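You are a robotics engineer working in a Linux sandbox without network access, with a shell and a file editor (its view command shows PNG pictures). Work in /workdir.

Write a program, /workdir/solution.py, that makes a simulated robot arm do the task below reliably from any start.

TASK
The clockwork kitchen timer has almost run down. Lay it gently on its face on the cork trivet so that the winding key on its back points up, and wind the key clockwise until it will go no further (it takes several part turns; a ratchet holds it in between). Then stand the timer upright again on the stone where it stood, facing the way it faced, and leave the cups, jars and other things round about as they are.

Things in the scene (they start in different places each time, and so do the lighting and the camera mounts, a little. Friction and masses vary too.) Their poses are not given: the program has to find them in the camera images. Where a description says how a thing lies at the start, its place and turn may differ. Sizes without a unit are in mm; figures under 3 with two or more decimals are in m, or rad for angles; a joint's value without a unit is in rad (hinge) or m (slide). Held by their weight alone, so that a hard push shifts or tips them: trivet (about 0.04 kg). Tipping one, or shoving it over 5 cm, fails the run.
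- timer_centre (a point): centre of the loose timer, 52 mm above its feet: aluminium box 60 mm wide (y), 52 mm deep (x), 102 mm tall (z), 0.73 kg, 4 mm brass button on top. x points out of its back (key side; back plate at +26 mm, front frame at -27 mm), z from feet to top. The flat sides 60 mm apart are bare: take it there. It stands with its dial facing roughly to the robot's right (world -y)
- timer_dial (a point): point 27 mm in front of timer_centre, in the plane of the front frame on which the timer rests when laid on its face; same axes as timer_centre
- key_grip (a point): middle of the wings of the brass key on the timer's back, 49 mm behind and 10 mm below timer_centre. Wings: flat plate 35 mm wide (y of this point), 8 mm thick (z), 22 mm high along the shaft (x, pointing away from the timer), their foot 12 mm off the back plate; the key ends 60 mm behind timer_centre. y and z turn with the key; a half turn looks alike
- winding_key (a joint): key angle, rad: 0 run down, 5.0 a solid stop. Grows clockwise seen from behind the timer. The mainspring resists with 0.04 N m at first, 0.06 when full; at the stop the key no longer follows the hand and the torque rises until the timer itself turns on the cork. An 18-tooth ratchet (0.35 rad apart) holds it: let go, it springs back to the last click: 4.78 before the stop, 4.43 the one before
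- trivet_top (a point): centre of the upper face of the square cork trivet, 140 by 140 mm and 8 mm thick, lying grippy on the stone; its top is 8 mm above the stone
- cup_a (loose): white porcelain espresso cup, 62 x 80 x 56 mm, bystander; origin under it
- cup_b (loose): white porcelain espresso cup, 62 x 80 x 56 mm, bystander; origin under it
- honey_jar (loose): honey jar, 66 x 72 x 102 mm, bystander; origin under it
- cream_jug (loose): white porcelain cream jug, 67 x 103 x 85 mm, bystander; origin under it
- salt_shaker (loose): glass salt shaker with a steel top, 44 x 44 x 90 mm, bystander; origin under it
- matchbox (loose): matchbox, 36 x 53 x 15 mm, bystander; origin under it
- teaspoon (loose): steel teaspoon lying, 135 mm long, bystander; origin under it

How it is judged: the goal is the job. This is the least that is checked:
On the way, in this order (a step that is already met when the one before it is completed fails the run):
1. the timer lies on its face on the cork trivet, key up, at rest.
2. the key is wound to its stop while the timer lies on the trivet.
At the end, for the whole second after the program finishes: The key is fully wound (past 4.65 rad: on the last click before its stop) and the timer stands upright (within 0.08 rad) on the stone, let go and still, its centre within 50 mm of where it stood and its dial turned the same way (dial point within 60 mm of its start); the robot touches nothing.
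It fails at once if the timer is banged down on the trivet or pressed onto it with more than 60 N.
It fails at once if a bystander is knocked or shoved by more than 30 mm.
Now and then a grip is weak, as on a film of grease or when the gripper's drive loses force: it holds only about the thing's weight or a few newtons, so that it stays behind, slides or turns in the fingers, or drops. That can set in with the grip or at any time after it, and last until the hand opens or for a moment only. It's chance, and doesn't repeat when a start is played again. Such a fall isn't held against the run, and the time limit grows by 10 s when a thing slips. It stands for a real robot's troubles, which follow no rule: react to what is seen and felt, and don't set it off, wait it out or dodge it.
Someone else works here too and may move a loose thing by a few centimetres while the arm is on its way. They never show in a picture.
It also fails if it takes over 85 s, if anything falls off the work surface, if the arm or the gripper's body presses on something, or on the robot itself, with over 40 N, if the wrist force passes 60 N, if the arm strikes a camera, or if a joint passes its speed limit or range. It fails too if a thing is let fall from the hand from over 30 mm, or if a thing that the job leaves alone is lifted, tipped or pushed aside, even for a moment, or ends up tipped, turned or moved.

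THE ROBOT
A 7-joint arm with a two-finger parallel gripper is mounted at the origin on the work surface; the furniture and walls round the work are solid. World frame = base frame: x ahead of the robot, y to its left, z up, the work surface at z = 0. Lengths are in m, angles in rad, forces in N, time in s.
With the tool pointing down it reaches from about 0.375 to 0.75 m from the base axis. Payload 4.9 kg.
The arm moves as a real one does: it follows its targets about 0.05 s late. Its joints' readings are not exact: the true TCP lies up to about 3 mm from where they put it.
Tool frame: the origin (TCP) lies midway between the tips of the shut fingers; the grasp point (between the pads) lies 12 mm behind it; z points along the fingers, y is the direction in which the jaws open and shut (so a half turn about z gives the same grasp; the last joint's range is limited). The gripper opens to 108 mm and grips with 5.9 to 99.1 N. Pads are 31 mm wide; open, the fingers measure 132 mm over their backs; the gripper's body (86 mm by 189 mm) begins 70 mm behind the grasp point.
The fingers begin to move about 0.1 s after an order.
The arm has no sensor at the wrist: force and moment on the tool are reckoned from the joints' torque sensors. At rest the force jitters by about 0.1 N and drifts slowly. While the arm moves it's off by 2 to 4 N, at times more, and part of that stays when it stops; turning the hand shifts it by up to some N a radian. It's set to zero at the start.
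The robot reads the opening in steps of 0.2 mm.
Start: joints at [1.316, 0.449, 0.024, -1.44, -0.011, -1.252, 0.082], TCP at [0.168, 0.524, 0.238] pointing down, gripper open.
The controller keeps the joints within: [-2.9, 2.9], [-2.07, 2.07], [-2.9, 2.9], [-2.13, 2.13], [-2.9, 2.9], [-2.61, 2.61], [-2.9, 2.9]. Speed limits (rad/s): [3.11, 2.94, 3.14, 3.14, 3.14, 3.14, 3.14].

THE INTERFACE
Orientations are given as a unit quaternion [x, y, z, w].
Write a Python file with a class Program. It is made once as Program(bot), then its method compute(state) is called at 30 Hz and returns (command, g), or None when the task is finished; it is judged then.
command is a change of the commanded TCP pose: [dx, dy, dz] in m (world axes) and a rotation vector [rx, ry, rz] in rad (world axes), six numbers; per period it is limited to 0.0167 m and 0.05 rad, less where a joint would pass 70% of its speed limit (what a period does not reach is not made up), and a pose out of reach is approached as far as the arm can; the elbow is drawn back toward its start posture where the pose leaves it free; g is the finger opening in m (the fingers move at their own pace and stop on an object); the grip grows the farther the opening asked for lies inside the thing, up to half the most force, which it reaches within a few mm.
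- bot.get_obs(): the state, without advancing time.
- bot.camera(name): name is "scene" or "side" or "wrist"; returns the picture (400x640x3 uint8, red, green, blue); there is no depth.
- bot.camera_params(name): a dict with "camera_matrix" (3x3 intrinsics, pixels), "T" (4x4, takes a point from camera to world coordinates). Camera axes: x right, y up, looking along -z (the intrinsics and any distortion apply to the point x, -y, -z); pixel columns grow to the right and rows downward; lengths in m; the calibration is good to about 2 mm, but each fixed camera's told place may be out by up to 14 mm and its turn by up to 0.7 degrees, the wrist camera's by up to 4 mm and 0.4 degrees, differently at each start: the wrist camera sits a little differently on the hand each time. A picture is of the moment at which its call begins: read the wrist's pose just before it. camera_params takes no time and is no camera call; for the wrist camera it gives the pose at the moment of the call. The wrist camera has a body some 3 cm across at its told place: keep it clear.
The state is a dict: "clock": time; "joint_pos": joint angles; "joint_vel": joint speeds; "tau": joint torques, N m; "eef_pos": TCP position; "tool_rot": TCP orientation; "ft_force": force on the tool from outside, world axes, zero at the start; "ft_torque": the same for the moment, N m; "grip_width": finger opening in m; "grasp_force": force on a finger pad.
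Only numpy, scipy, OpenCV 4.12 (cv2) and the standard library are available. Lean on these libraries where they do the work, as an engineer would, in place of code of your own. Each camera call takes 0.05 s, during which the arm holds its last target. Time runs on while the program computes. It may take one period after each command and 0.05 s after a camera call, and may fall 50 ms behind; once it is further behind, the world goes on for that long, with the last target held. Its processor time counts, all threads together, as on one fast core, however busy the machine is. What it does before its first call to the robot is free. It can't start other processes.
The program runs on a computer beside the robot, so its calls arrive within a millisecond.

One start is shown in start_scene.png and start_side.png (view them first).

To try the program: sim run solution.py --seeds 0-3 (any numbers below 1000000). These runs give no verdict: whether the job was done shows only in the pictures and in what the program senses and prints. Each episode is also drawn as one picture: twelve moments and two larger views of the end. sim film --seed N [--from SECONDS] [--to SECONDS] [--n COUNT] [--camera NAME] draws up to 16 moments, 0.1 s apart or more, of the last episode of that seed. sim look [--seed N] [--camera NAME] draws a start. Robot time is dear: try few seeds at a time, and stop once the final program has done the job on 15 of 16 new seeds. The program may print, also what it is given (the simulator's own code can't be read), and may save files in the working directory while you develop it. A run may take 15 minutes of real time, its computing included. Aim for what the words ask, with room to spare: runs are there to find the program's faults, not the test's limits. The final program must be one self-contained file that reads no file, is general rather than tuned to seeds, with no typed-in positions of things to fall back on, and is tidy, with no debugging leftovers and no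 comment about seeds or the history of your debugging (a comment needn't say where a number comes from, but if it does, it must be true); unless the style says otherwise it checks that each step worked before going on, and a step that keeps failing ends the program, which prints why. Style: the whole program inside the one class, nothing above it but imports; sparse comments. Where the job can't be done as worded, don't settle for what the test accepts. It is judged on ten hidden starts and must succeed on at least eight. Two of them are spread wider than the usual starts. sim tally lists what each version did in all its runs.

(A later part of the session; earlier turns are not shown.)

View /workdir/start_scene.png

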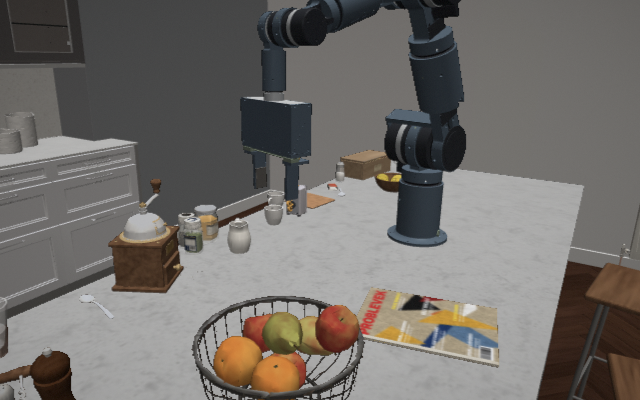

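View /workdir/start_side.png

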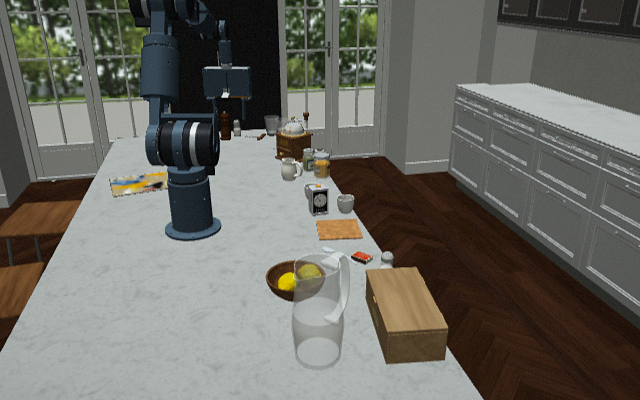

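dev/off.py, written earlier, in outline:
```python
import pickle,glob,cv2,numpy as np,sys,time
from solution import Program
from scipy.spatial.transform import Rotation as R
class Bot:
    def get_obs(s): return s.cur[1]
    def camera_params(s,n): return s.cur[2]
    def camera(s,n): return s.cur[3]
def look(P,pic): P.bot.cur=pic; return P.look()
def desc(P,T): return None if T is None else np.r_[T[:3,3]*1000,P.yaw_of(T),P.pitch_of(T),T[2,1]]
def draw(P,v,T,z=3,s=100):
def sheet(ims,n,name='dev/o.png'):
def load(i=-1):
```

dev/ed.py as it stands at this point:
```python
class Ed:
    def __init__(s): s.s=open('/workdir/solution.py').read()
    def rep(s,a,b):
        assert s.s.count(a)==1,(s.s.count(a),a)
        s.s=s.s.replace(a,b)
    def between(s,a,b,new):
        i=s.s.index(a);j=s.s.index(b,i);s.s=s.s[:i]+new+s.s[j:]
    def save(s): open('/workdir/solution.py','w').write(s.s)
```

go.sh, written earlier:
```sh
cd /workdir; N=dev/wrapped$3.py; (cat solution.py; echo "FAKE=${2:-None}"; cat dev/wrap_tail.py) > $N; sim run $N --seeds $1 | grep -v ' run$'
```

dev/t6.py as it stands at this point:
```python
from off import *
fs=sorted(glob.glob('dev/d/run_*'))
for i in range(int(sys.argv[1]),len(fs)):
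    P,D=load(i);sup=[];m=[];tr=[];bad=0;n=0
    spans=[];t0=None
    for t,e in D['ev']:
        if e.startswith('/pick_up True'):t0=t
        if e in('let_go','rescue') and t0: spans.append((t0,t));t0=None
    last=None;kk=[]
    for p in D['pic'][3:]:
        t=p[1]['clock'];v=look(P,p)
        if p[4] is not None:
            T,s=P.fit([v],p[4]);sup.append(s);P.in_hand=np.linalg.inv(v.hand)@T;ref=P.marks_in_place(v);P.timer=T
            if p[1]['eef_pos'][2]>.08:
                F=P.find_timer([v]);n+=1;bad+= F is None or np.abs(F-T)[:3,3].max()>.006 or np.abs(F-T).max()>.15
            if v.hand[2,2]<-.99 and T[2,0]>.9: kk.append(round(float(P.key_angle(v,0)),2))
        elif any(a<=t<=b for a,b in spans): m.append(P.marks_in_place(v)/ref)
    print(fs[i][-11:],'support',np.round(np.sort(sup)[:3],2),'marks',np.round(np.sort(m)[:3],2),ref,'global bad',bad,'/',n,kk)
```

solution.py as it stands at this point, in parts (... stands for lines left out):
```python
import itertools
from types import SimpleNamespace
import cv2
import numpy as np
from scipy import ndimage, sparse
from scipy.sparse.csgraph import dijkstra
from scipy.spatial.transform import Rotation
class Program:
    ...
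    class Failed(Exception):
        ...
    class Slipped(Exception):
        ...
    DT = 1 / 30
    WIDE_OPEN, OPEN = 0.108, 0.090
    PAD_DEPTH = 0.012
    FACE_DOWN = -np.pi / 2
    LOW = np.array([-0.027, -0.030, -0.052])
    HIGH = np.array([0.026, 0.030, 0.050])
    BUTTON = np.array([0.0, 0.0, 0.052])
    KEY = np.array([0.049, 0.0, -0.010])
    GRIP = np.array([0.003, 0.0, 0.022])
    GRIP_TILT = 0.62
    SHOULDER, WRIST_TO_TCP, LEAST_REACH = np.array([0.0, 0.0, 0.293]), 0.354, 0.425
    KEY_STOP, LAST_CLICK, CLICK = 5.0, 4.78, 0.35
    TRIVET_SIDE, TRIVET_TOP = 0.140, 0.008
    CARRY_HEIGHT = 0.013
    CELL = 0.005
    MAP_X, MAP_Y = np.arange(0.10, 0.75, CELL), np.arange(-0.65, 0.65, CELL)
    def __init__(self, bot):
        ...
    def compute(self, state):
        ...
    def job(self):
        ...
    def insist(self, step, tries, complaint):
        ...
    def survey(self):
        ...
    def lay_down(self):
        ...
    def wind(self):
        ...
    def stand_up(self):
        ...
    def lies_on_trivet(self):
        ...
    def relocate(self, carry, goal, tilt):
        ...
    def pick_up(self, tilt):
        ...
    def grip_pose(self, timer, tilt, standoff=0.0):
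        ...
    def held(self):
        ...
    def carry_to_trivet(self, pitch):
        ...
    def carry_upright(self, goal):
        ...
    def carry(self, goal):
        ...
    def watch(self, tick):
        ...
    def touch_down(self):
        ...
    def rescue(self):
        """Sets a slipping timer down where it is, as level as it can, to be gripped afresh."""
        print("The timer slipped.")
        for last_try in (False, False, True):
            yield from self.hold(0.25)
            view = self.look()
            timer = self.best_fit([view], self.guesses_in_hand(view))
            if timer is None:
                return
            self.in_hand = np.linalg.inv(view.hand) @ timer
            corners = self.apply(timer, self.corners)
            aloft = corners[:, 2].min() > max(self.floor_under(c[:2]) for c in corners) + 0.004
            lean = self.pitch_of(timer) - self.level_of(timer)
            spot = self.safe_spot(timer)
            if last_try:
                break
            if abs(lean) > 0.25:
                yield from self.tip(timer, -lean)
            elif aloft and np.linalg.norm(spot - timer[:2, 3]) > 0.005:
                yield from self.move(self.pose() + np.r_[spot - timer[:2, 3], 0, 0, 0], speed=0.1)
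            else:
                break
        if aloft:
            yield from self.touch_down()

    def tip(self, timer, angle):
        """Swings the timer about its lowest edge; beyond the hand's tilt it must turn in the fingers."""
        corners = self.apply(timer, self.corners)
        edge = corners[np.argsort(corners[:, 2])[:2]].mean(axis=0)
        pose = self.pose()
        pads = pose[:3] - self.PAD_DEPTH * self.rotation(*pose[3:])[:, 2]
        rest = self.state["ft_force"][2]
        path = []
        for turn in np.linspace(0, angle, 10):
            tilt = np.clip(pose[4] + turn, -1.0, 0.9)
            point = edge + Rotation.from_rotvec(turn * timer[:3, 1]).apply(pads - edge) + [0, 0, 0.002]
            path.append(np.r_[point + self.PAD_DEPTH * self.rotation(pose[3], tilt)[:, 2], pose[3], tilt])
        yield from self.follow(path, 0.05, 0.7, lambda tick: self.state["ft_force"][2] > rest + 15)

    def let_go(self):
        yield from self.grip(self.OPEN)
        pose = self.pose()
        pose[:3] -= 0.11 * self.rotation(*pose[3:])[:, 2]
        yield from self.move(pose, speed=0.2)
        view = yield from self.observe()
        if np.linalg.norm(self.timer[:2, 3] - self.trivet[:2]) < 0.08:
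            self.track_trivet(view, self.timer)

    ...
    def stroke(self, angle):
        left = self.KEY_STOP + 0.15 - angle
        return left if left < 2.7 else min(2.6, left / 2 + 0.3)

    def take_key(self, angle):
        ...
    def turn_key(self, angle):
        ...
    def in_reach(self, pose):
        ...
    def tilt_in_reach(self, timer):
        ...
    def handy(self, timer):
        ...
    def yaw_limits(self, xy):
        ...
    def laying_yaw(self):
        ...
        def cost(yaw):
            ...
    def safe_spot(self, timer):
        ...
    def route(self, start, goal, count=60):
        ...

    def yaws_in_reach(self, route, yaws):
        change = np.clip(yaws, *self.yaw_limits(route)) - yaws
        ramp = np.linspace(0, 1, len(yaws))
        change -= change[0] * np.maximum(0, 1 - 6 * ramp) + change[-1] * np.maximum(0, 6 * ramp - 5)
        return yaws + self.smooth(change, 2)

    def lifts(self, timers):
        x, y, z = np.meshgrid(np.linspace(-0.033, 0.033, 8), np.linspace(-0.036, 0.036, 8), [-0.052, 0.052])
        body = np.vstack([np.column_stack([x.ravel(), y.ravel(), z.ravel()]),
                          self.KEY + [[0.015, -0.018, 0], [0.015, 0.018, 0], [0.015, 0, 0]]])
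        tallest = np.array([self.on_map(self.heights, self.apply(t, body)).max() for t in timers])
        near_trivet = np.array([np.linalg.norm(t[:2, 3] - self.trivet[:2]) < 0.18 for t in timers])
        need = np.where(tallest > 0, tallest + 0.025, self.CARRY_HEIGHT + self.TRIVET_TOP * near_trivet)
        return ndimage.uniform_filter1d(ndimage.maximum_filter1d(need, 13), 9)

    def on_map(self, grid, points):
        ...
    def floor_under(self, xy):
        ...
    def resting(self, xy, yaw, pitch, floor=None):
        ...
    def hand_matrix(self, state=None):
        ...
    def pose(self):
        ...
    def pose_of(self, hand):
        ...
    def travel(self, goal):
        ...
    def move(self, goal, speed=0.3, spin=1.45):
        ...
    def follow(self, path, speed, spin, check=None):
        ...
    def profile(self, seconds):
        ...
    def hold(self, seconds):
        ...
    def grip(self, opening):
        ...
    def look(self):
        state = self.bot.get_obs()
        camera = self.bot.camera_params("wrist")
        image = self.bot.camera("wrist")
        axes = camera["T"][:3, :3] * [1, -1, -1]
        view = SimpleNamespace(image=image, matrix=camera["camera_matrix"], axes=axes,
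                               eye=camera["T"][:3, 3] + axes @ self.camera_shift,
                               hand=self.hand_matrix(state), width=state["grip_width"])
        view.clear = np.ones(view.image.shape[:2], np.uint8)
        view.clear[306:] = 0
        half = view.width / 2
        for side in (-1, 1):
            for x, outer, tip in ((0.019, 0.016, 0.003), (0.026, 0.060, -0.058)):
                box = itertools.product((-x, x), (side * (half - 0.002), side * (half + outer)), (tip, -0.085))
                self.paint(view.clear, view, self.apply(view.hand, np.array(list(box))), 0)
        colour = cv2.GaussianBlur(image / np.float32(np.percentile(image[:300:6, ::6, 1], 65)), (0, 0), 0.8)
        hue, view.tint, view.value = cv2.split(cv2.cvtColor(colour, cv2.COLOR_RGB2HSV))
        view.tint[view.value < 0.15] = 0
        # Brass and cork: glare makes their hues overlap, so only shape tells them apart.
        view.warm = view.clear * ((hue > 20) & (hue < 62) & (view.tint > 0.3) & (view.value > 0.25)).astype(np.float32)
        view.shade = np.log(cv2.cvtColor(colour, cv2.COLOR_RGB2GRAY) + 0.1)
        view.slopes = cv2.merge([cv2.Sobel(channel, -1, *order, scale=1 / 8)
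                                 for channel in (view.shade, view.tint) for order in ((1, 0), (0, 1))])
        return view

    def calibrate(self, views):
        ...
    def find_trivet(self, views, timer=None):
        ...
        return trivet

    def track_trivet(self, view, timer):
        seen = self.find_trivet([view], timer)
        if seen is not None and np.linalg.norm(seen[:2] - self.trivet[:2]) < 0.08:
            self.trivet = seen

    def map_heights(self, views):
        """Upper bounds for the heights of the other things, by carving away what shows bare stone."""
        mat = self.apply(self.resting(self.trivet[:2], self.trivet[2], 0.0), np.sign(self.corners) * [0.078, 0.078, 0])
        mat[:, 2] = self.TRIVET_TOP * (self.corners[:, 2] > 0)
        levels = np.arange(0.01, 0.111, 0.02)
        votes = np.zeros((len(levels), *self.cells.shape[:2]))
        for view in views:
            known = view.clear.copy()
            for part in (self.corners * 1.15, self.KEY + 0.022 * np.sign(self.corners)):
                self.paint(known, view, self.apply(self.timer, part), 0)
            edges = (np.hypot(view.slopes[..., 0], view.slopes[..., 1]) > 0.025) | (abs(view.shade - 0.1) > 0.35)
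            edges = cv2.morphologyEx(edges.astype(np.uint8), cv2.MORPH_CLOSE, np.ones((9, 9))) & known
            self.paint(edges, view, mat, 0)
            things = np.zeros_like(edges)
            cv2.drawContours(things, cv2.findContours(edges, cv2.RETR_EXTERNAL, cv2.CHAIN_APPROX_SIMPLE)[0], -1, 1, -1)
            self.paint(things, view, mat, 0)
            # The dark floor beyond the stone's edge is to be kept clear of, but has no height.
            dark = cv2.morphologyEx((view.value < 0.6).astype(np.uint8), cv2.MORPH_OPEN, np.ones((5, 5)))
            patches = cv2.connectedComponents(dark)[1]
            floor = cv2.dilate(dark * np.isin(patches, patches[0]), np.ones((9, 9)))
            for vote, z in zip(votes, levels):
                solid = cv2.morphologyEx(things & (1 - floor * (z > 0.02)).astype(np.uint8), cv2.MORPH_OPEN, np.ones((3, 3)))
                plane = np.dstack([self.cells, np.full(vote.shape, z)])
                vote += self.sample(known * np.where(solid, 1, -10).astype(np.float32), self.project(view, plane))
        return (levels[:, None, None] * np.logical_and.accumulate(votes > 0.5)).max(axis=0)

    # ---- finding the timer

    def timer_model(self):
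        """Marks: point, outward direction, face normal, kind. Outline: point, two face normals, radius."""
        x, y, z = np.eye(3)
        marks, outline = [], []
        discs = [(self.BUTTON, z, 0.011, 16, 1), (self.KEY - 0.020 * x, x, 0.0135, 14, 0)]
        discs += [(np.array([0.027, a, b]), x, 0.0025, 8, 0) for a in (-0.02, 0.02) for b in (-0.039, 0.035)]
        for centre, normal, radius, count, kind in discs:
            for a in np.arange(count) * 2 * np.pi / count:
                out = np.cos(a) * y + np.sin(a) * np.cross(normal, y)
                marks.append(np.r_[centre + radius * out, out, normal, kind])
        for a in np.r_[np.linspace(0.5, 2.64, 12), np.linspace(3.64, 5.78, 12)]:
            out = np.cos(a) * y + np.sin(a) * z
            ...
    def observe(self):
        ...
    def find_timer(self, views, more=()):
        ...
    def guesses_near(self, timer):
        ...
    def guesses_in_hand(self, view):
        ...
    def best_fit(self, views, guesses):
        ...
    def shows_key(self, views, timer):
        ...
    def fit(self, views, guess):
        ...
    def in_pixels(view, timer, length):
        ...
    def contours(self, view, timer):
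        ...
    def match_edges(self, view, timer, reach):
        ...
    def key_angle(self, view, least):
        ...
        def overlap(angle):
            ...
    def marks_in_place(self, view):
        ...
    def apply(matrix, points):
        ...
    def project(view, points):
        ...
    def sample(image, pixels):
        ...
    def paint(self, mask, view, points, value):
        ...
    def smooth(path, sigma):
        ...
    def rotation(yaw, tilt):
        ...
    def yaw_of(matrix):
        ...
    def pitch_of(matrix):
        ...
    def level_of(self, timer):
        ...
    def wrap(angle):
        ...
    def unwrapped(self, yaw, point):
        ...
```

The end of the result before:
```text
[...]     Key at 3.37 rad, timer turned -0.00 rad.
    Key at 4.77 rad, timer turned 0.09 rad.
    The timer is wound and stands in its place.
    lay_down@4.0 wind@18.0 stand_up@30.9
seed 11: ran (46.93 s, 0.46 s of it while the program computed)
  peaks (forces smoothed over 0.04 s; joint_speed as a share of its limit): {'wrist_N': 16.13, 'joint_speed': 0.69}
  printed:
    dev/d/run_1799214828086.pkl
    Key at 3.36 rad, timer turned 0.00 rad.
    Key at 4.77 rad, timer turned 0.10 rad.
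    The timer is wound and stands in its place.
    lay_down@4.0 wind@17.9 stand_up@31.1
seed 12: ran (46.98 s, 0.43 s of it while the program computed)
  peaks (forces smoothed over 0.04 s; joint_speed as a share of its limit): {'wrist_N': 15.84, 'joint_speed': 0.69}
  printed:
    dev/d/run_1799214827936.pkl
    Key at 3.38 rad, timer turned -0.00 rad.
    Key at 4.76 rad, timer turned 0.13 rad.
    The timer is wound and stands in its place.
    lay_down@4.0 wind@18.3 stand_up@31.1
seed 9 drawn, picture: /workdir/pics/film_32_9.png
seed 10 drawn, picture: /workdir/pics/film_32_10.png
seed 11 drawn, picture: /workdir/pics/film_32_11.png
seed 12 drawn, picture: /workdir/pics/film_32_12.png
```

```bash
cd /workdir; (bash dev/go.sh 13 "(1,1.8,99,'t',0.0008)" a > dev/a.txt; bash dev/go.sh 14 "(1,5.9,99,'t',0.0008)" a >> dev/a.txt; bash dev/go.sh 15 "(2,1.6,0.1,'t',0.0008)" a >> dev/a.txt; bash dev/go.sh 16 "(2,0.9,99,'k',0.012)" a >> dev/a.txt); cat dev/a.txt
```

```text
seed 13: ran (51.73 s, 1.3 s of it while the program computed)
  peaks (forces smoothed over 0.04 s; joint_speed as a share of its limit): {'wrist_N': 16.8, 'joint_speed': 0.69}; upsets: ['trivet was moved 32 mm at 11.5 s']
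  printed:
    dev/d/run_1799214907556.pkl
    The timer slipped.
    Key at 3.37 rad, timer turned 0.00 rad.
    Key at 4.76 rad, timer turned 0.12 rad.
    The timer is wound and stands in its place.
    lay_down@4.0 rescue@11.7 /lay_down False@13.8 lay_down@13.8 wind@23.8 stand_up@36.9
seed 13 drawn, picture: /workdir/pics/film_33_13.png
seed 14: ran (44.78 s, 0.78 s of it while the program computed)
  peaks (forces smoothed over 0.04 s; joint_speed as a share of its limit): {'wrist_N': 15.08, 'joint_speed': 0.69}
  printed:
    dev/d/run_1799214963108.pkl
    The timer slipped.
    Key at 3.72 rad, timer turned 0.00 rad.
    Key at 4.78 rad, timer turned 0.11 rad.
    The timer is wound and stands in its place.
    lay_down@4.0 rescue@14.8 wind@16.9 stand_up@29.4
seed 14 drawn, picture: /workdir/pics/film_34_14.png
seed 15: ran (48.47 s, 0.97 s of it while the program computed)
  peaks (forces smoothed over 0.04 s; joint_speed as a share of its limit): {'wrist_N': 18.86, 'joint_speed': 0.69}
  printed:
    dev/d/run_1799215008817.pkl
    Key at 3.73 rad, timer turned -0.00 rad.
    Key at 4.78 rad, timer turned 0.11 rad.
    The timer slipped.
    The timer is wound and stands in its place.
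    lay_down@4.0 wind@15.7 stand_up@28.4 rescue@35.5 /stand_up False@39.8 stand_up@39.8
seed 15 drawn, picture: /workdir/pics/film_35_15.png
seed 16: ran (47.94 s, 0.44 s of it while the program computed)
  peaks (forces smoothed over 0.04 s; joint_speed as a share of its limit): {'wrist_N': 17.85, 'joint_speed': 0.69}; upsets: ['trivet was moved 20 mm at 10.8 s']
  printed:
    dev/d/run_1799215055266.pkl
    Key at 3.74 rad, timer turned 0.00 rad.
    No firm grip on the key.
    Key at 4.42 rad, timer turned -0.00 rad.
    Key at 4.77 rad, timer turned 0.12 rad.
    The timer is wound and stands in its place.
    lay_down@4.0 wind@17.3 stand_up@33.5
seed 16 drawn, picture: /workdir/pics/film_36_16.png
```

```bash
cd /workdir; cat > dev/t9.py <<'E'
from off import *
o=[]
for n,a,b in eval(sys.argv[1]):
    P,D=load(n);print([(round(t,1),e) for t,e in D['ev'] if a<t<b])
    row=[]
    for p in D['pic']:
        t=p[1]['clock']
        if a<t<b:
            im=cv2.resize(p[3][:330,130:570],None,fx=.62,fy=.62);cv2.putText(im,'%.1f'%t,(5,20),0,.6,(255,0,0),2);row.append(im)
            if p[4] is not None: print(round(t,1),desc(P,p[4]))
    o+=row+[0*row[0]]*(-len(row)%7)
sheet(o,7)
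E
python3 dev/t9.py "[('907556',10.5,15),('963108',13.8,17.5),('5008817',34.3,41)]"
```

View /workdir/dev/o.png

View /workdir/pics/film_35_15.png

```text
[(11.7, 'rescue'), (12.0, '/rescue '), (12.0, 'let_go'), (13.8, '/let_go '), (13.8, '/lay_down False'), (13.8, 'lay_down'), (13.8, 'pick_up')]
13.8 [320.879  39.817  49.715   1.264  -0.     -0.   ]
14.2 [320.942  39.677  50.217   1.269  -0.     -0.   ]
14.9 [320.857  39.44   50.668   1.272  -0.     -0.   ]
[(14.8, 'rescue'), (15.1, '/rescue '), (15.1, 'let_go'), (16.9, '/let_go '), (16.9, '/lay_down True'), (16.9, 'wind'), (16.9, 'take_key')]
16.9 [ 430.082 -240.578   33.688    1.061   -1.571   -0.   ]
[(35.5, 'rescue'), (35.8, 'tip'), (37.7, '/tip '), (38.0, '/rescue '), (38.0, 'let_go'), (39.8, '/let_go '), (39.8, '/stand_up False'), (39.8, 'stand_up'), (39.8, 'pick_up')]
39.8 [419.639 -57.511  58.118   1.319  -0.      0.   ]
40.0 [419.685 -57.76   58.025   1.318  -0.      0.   ]
40.8 [420.209 -56.953  58.849   1.324  -0.      0.   ]
```

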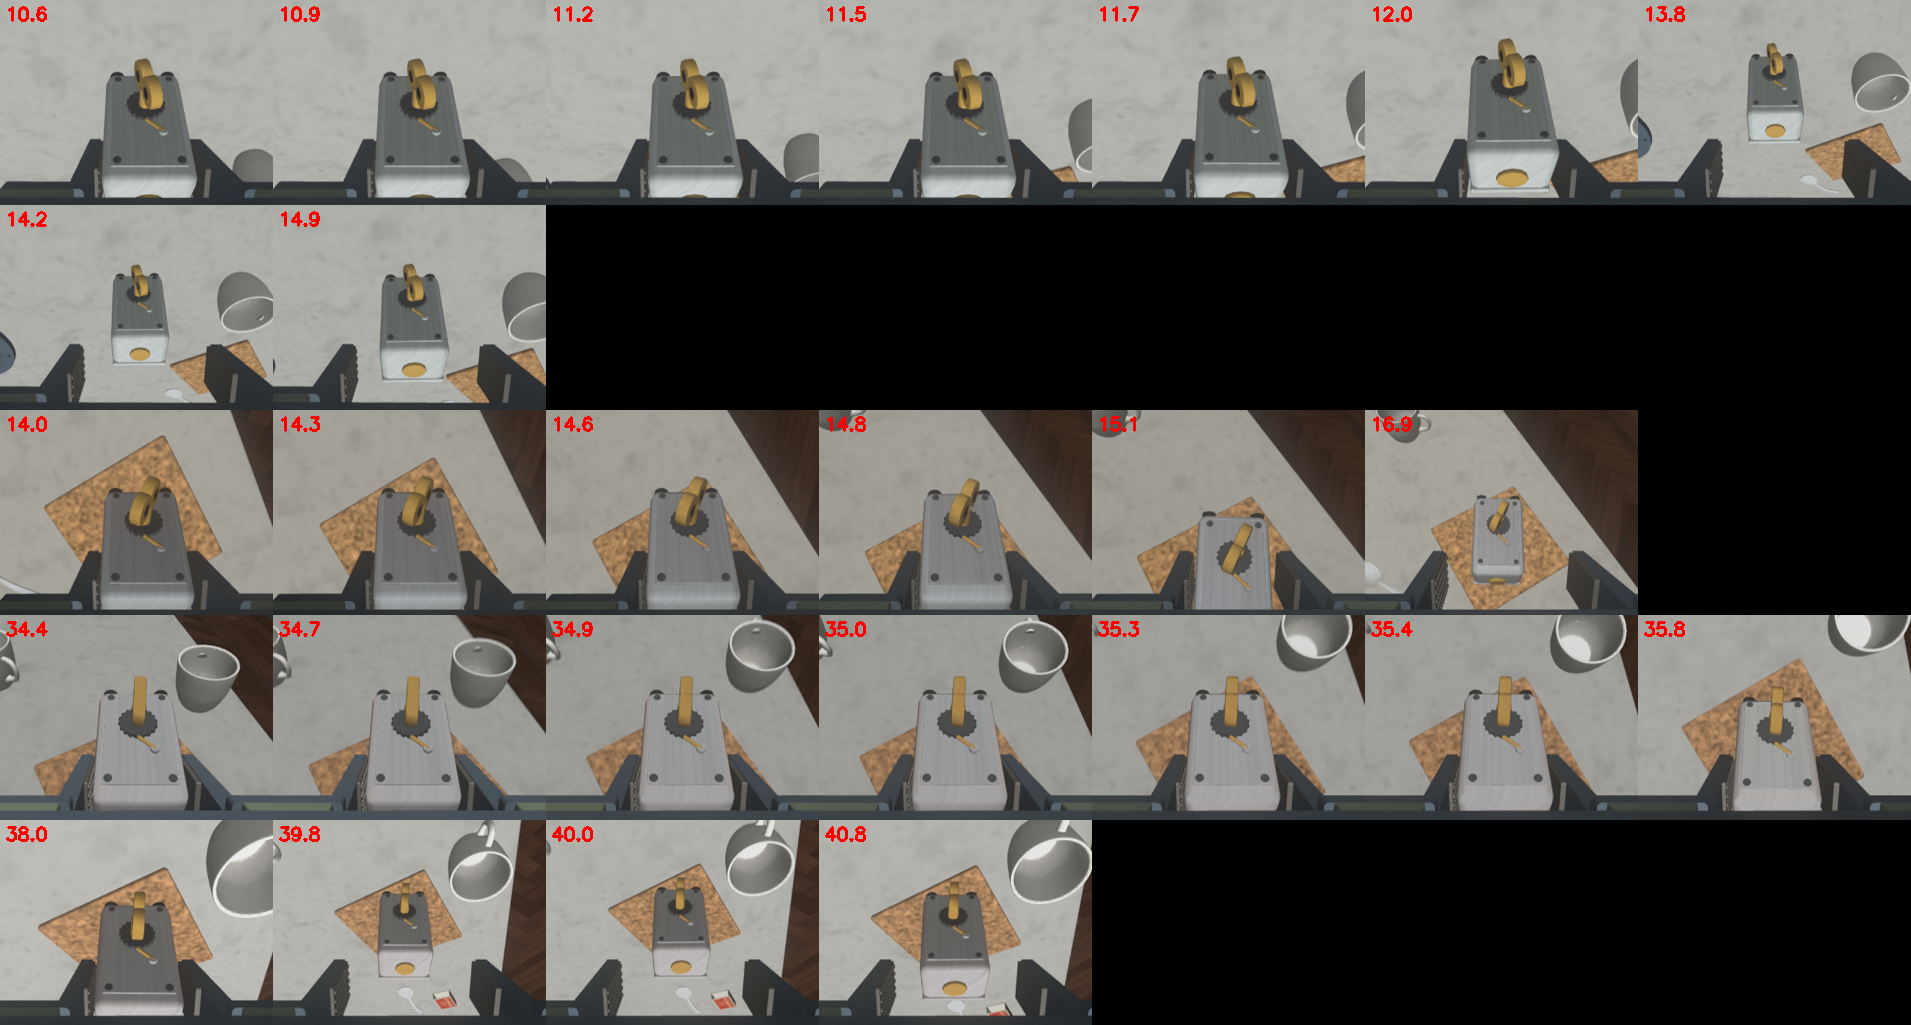

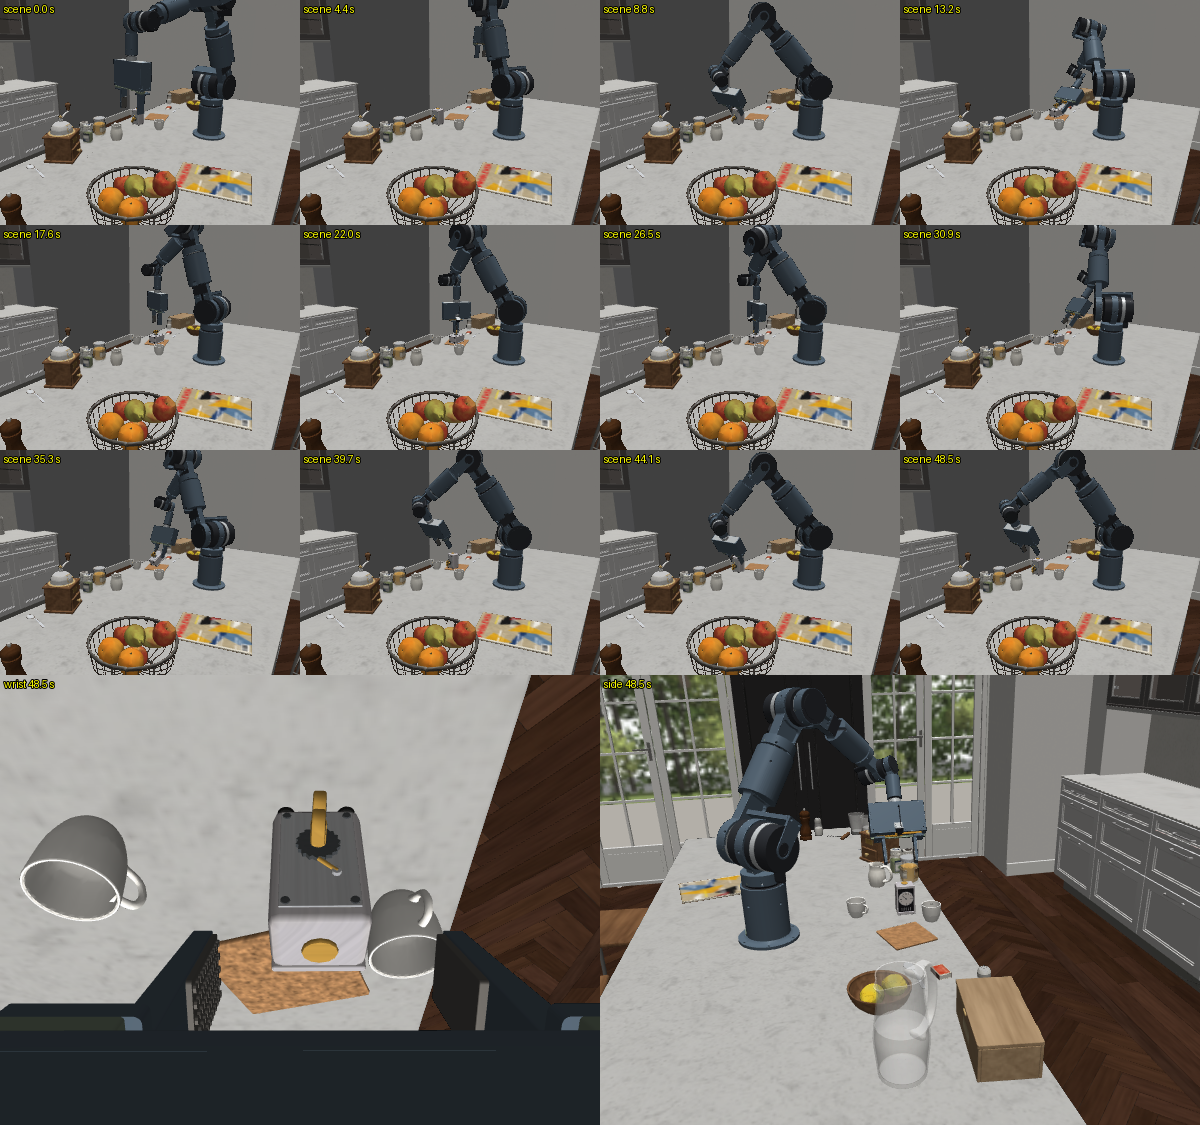

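```bash
cd /workdir; cat > dev/t10.py <<'E'
from off import *
from scipy import ndimage
o=[]
fs=sorted(glob.glob('dev/d/run_*'))
for i in range(int(sys.argv[1]),int(sys.argv[2]) or len(fs)):
    P,D=load(i);V=[look(P,p) for p in D['pic'][:4]];H=P.map_heights(V)
    ys,xs=np.meshgrid(np.arange(0.5,-0.55,-0.0017),np.arange(0.62,0.17,-0.0017));G=np.stack([xs,ys,0*xs+.056],-1)
    ims=[P.sample(v.image,P.project(v,G)) for v in V];w=[P.sample(v.clear,P.project(v,G))*(10-abs(ys-v.eye[1])) for v in V]
    im=np.choose(np.argmax(w,0)[...,None],ims).copy()
    h=P.on_map(H,G)
    for lev,c in((.005,(0,0,255)),(.045,(255,0,255)),(.1,(255,128,0))): cv2.drawContours(im,cv2.findContours((h>lev).astype('u1'),cv2.RETR_LIST,1)[0],-1,c,1)
    px=lambda p:np.c_[(.5-p[:,1])/.0017,(.62-p[:,0])/.0017].astype('i4')
    room=ndimage.distance_transform_edt(H<.02)*P.CELL;m=1;zmax=0;ih=None
    for p in D['pic'][4:]:
        st=p[1];Hd=P.hand_matrix(st)
        if st['grasp_force']>30 and st['grip_width']>.05:
            if p[4] is not None: ih=np.linalg.inv(Hd)@p[4]
            T=Hd@ih;q=P.apply(T,np.vstack([P.corners,P.KEY+[.011,0,0]]));cv2.polylines(im,[cv2.convexHull(px(q))],1,(0,200,0),1)
            q2=np.vstack([q,(q[:,None]+q).reshape(-1,3)/2]);m=min(m,P.on_map(room,q2).min());zmax=max(zmax,q[:,2].min())
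            if p[4] is not None:
                b=P.apply(Hd,np.array([[s*.043,t*.095,-.082] for s in(-1,1) for t in(-1,1)]));b=b[np.argsort(b[:,2])[:2]];cv2.polylines(im,[px(b)],0,(255,0,0),2)
    cv2.putText(im,'%s clr %.0f z %.0f'%(fs[i][-10:-4],m*1000,zmax*1000),(5,255),0,.5,(0,0,0));o.append(im)
sheet(o,3)
E
python3 dev/t10.py 9 0
```

View /workdir/dev/o.png

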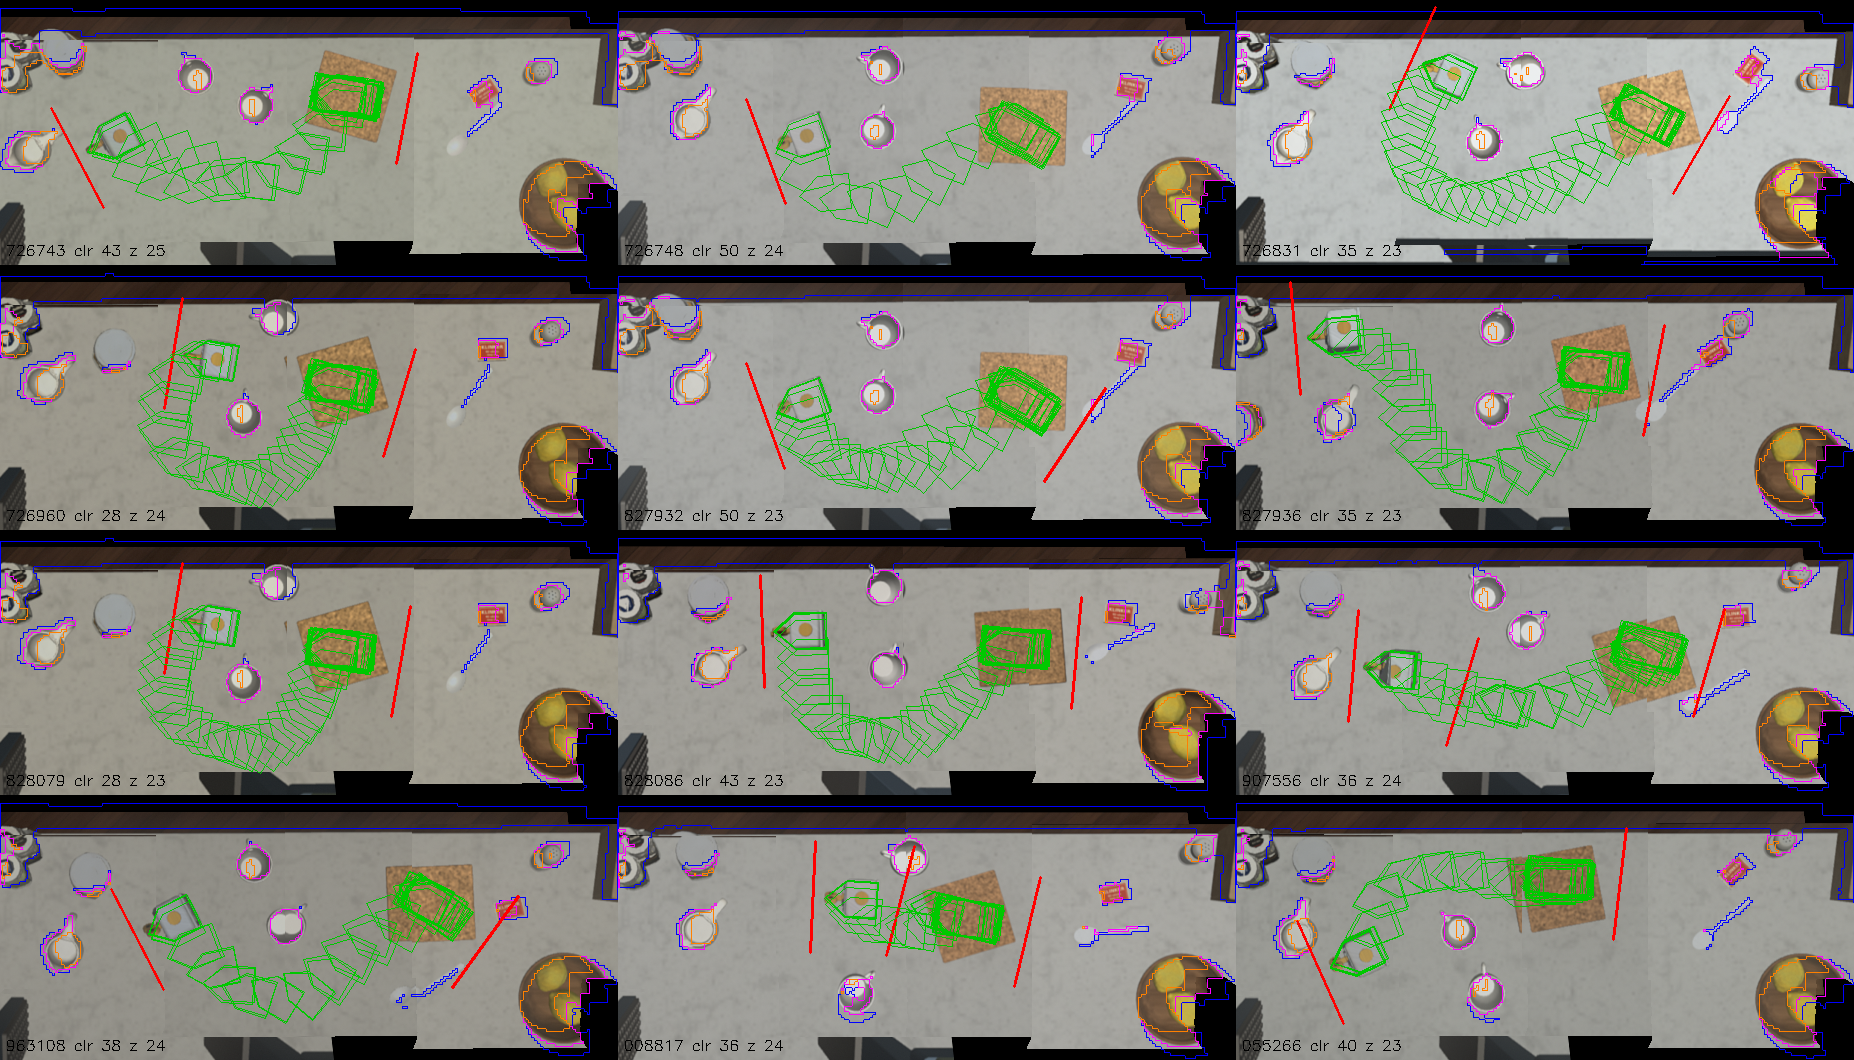

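```bash
cd /workdir; python3 - <<'E'
import sys;sys.path.insert(0,'dev')
from ed import Ed
e=Ed();rep=e.rep
rep("view.clear[306:] = 0","view.clear[300:] = 0")
rep("        hue, view.tint, view.value =","        view.hue, view.tint, view.value =")
rep("        view.warm = view.clear * ((hue > 20) & (hue < 62) & (view.tint > 0.3) & (view.value > 0.25)).astype(np.float32)",
"        view.warm = view.clear * np.float32((view.hue > 20) & (view.hue < 62) & (view.tint > 0.3) & (view.value > 0.25))")
e.between("    def map_heights(","    # ---- finding the timer",'''    def map_heights(self, views):
        """Rough upper bounds for the heights of the other things: what no picture shows as bare stone."""
        levels = np.arange(0.01, 0.111, 0.02)
        votes = np.zeros((len(levels), *self.cells.shape[:2]))
        for view in views:
            known, things, drop = self.silhouettes(view)
            for vote, z in zip(votes, levels):
                # The drop beyond the stone's edge is to be kept clear of, but has no height.
                solid = things | drop if z == levels[0] else things
                plane = np.dstack([self.cells, np.full(vote.shape, z)])
                vote += self.sample(np.float32(known * np.where(solid, 1, -10)), self.project(view, plane))
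        return (levels[:, None, None] * (votes > 0.5)).max(axis=0)

    def silhouettes(self, view):
        """Masks of what the picture tells about, of the other things in it, and of the dark floor."""
        known = view.clear.copy()
        for part in (self.corners * 1.15, self.KEY + 0.022 * np.sign(self.corners)):
            self.paint(known, view, self.apply(self.timer, part), 0)
        floor = np.uint8((view.value < 0.65) & (view.hue < 27) & (view.tint > 0.15))
        patches = cv2.connectedComponents(cv2.morphologyEx(floor, cv2.MORPH_OPEN, np.ones((5, 5))))[1]
        drop = cv2.dilate(np.uint8((patches > 0) & np.isin(patches, patches[0])), np.ones((9, 9)))
        stone = known & (1 - drop)
        mat = np.sign(self.corners) * [0.079, 0.079, self.TRIVET_TOP / 2]
        mat = Rotation.from_euler("z", self.trivet[2]).apply(mat) + np.r_[self.trivet[:2], self.TRIVET_TOP / 2]
        self.paint(stone, view, mat, 0)
        slope = np.linalg.norm(view.slopes, axis=2)
        edges = np.uint8(slope > 0.012) & stone
        things = np.zeros_like(known)
        count, labels = cv2.connectedComponents(cv2.morphologyEx(edges, cv2.MORPH_CLOSE, np.ones((7, 7))))
        for label in np.flatnonzero(np.bincount(labels[(slope > 0.025) & (edges > 0)], minlength=count) > 15):
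            cv2.fillConvexPoly(things, cv2.convexHull(cv2.findNonZero(np.uint8(labels == label))), 1)
        known &= 1 - (drop & cv2.dilate(things, np.ones((25, 25))))
        return known, things, drop

''')
e.between("    def lifts(","        near_trivet","""    def tallest_under(self, timer):
        x, y, z = np.meshgrid(np.linspace(-0.037, 0.037, 9), np.linspace(-0.04, 0.04, 9), np.linspace(-0.056, 0.056, 9))
        key = self.KEY + [[0.02, -0.02, 0], [0.02, 0, 0], [0.02, 0.02, 0], [0, -0.025, 0], [0, 0.025, 0]]
        body = np.vstack([np.column_stack([x.ravel(), y.ravel(), z.ravel()]), key])
        return self.on_map(self.heights, self.apply(timer, body)).max()

    def lifts(self, timers):
        tallest = np.array([self.tallest_under(timer) for timer in timers])
""")
rep("yield from self.tip(timer, -lean)","yield from self.tip(timer)")
e.between("    def tip(","        pose = self.pose()\n        pads",'''    def tip(self, timer):
        """Swings the timer level about its lowest edge; beyond the hand's tilt it must turn in the fingers."""
        corners = self.apply(timer, self.corners)
        edge = corners[np.argsort(corners[:, 2])[:2]].mean(axis=0)

        def swung(turn):
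            swing = np.eye(4)
            swing[:3, :3] = Rotation.from_rotvec(turn * timer[:3, 1]).as_matrix()
            swing[:3, 3] = edge - swing[:3, :3] @ edge
            return swing

        def cost(level):
            result = swung(level - self.pitch_of(timer)) @ timer
            stranded = not self.in_reach(self.grip_pose(result, self.GRIP_TILT - 0.6 * level))
            return abs(level - self.pitch_of(timer)) + (self.tallest_under(result) > 0) + stranded

        angle = min(0.0, self.FACE_DOWN, key=cost) - self.pitch_of(timer)
''')
rep("point = edge + Rotation.from_rotvec(turn * timer[:3, 1]).apply(pads - edge) + [0, 0, 0.002]","point = self.apply(swung(turn), pads) + [0, 0, 0.002]")
rep("self.KEY_STOP + 0.15","self.KEY_STOP + 0.17")
e.save()
E
time python3 dev/t10.py 9 0
```

View /workdir/dev/o.png

```text

real	0m1.990s
user	0m2.447s
sys	0m0.148s
```

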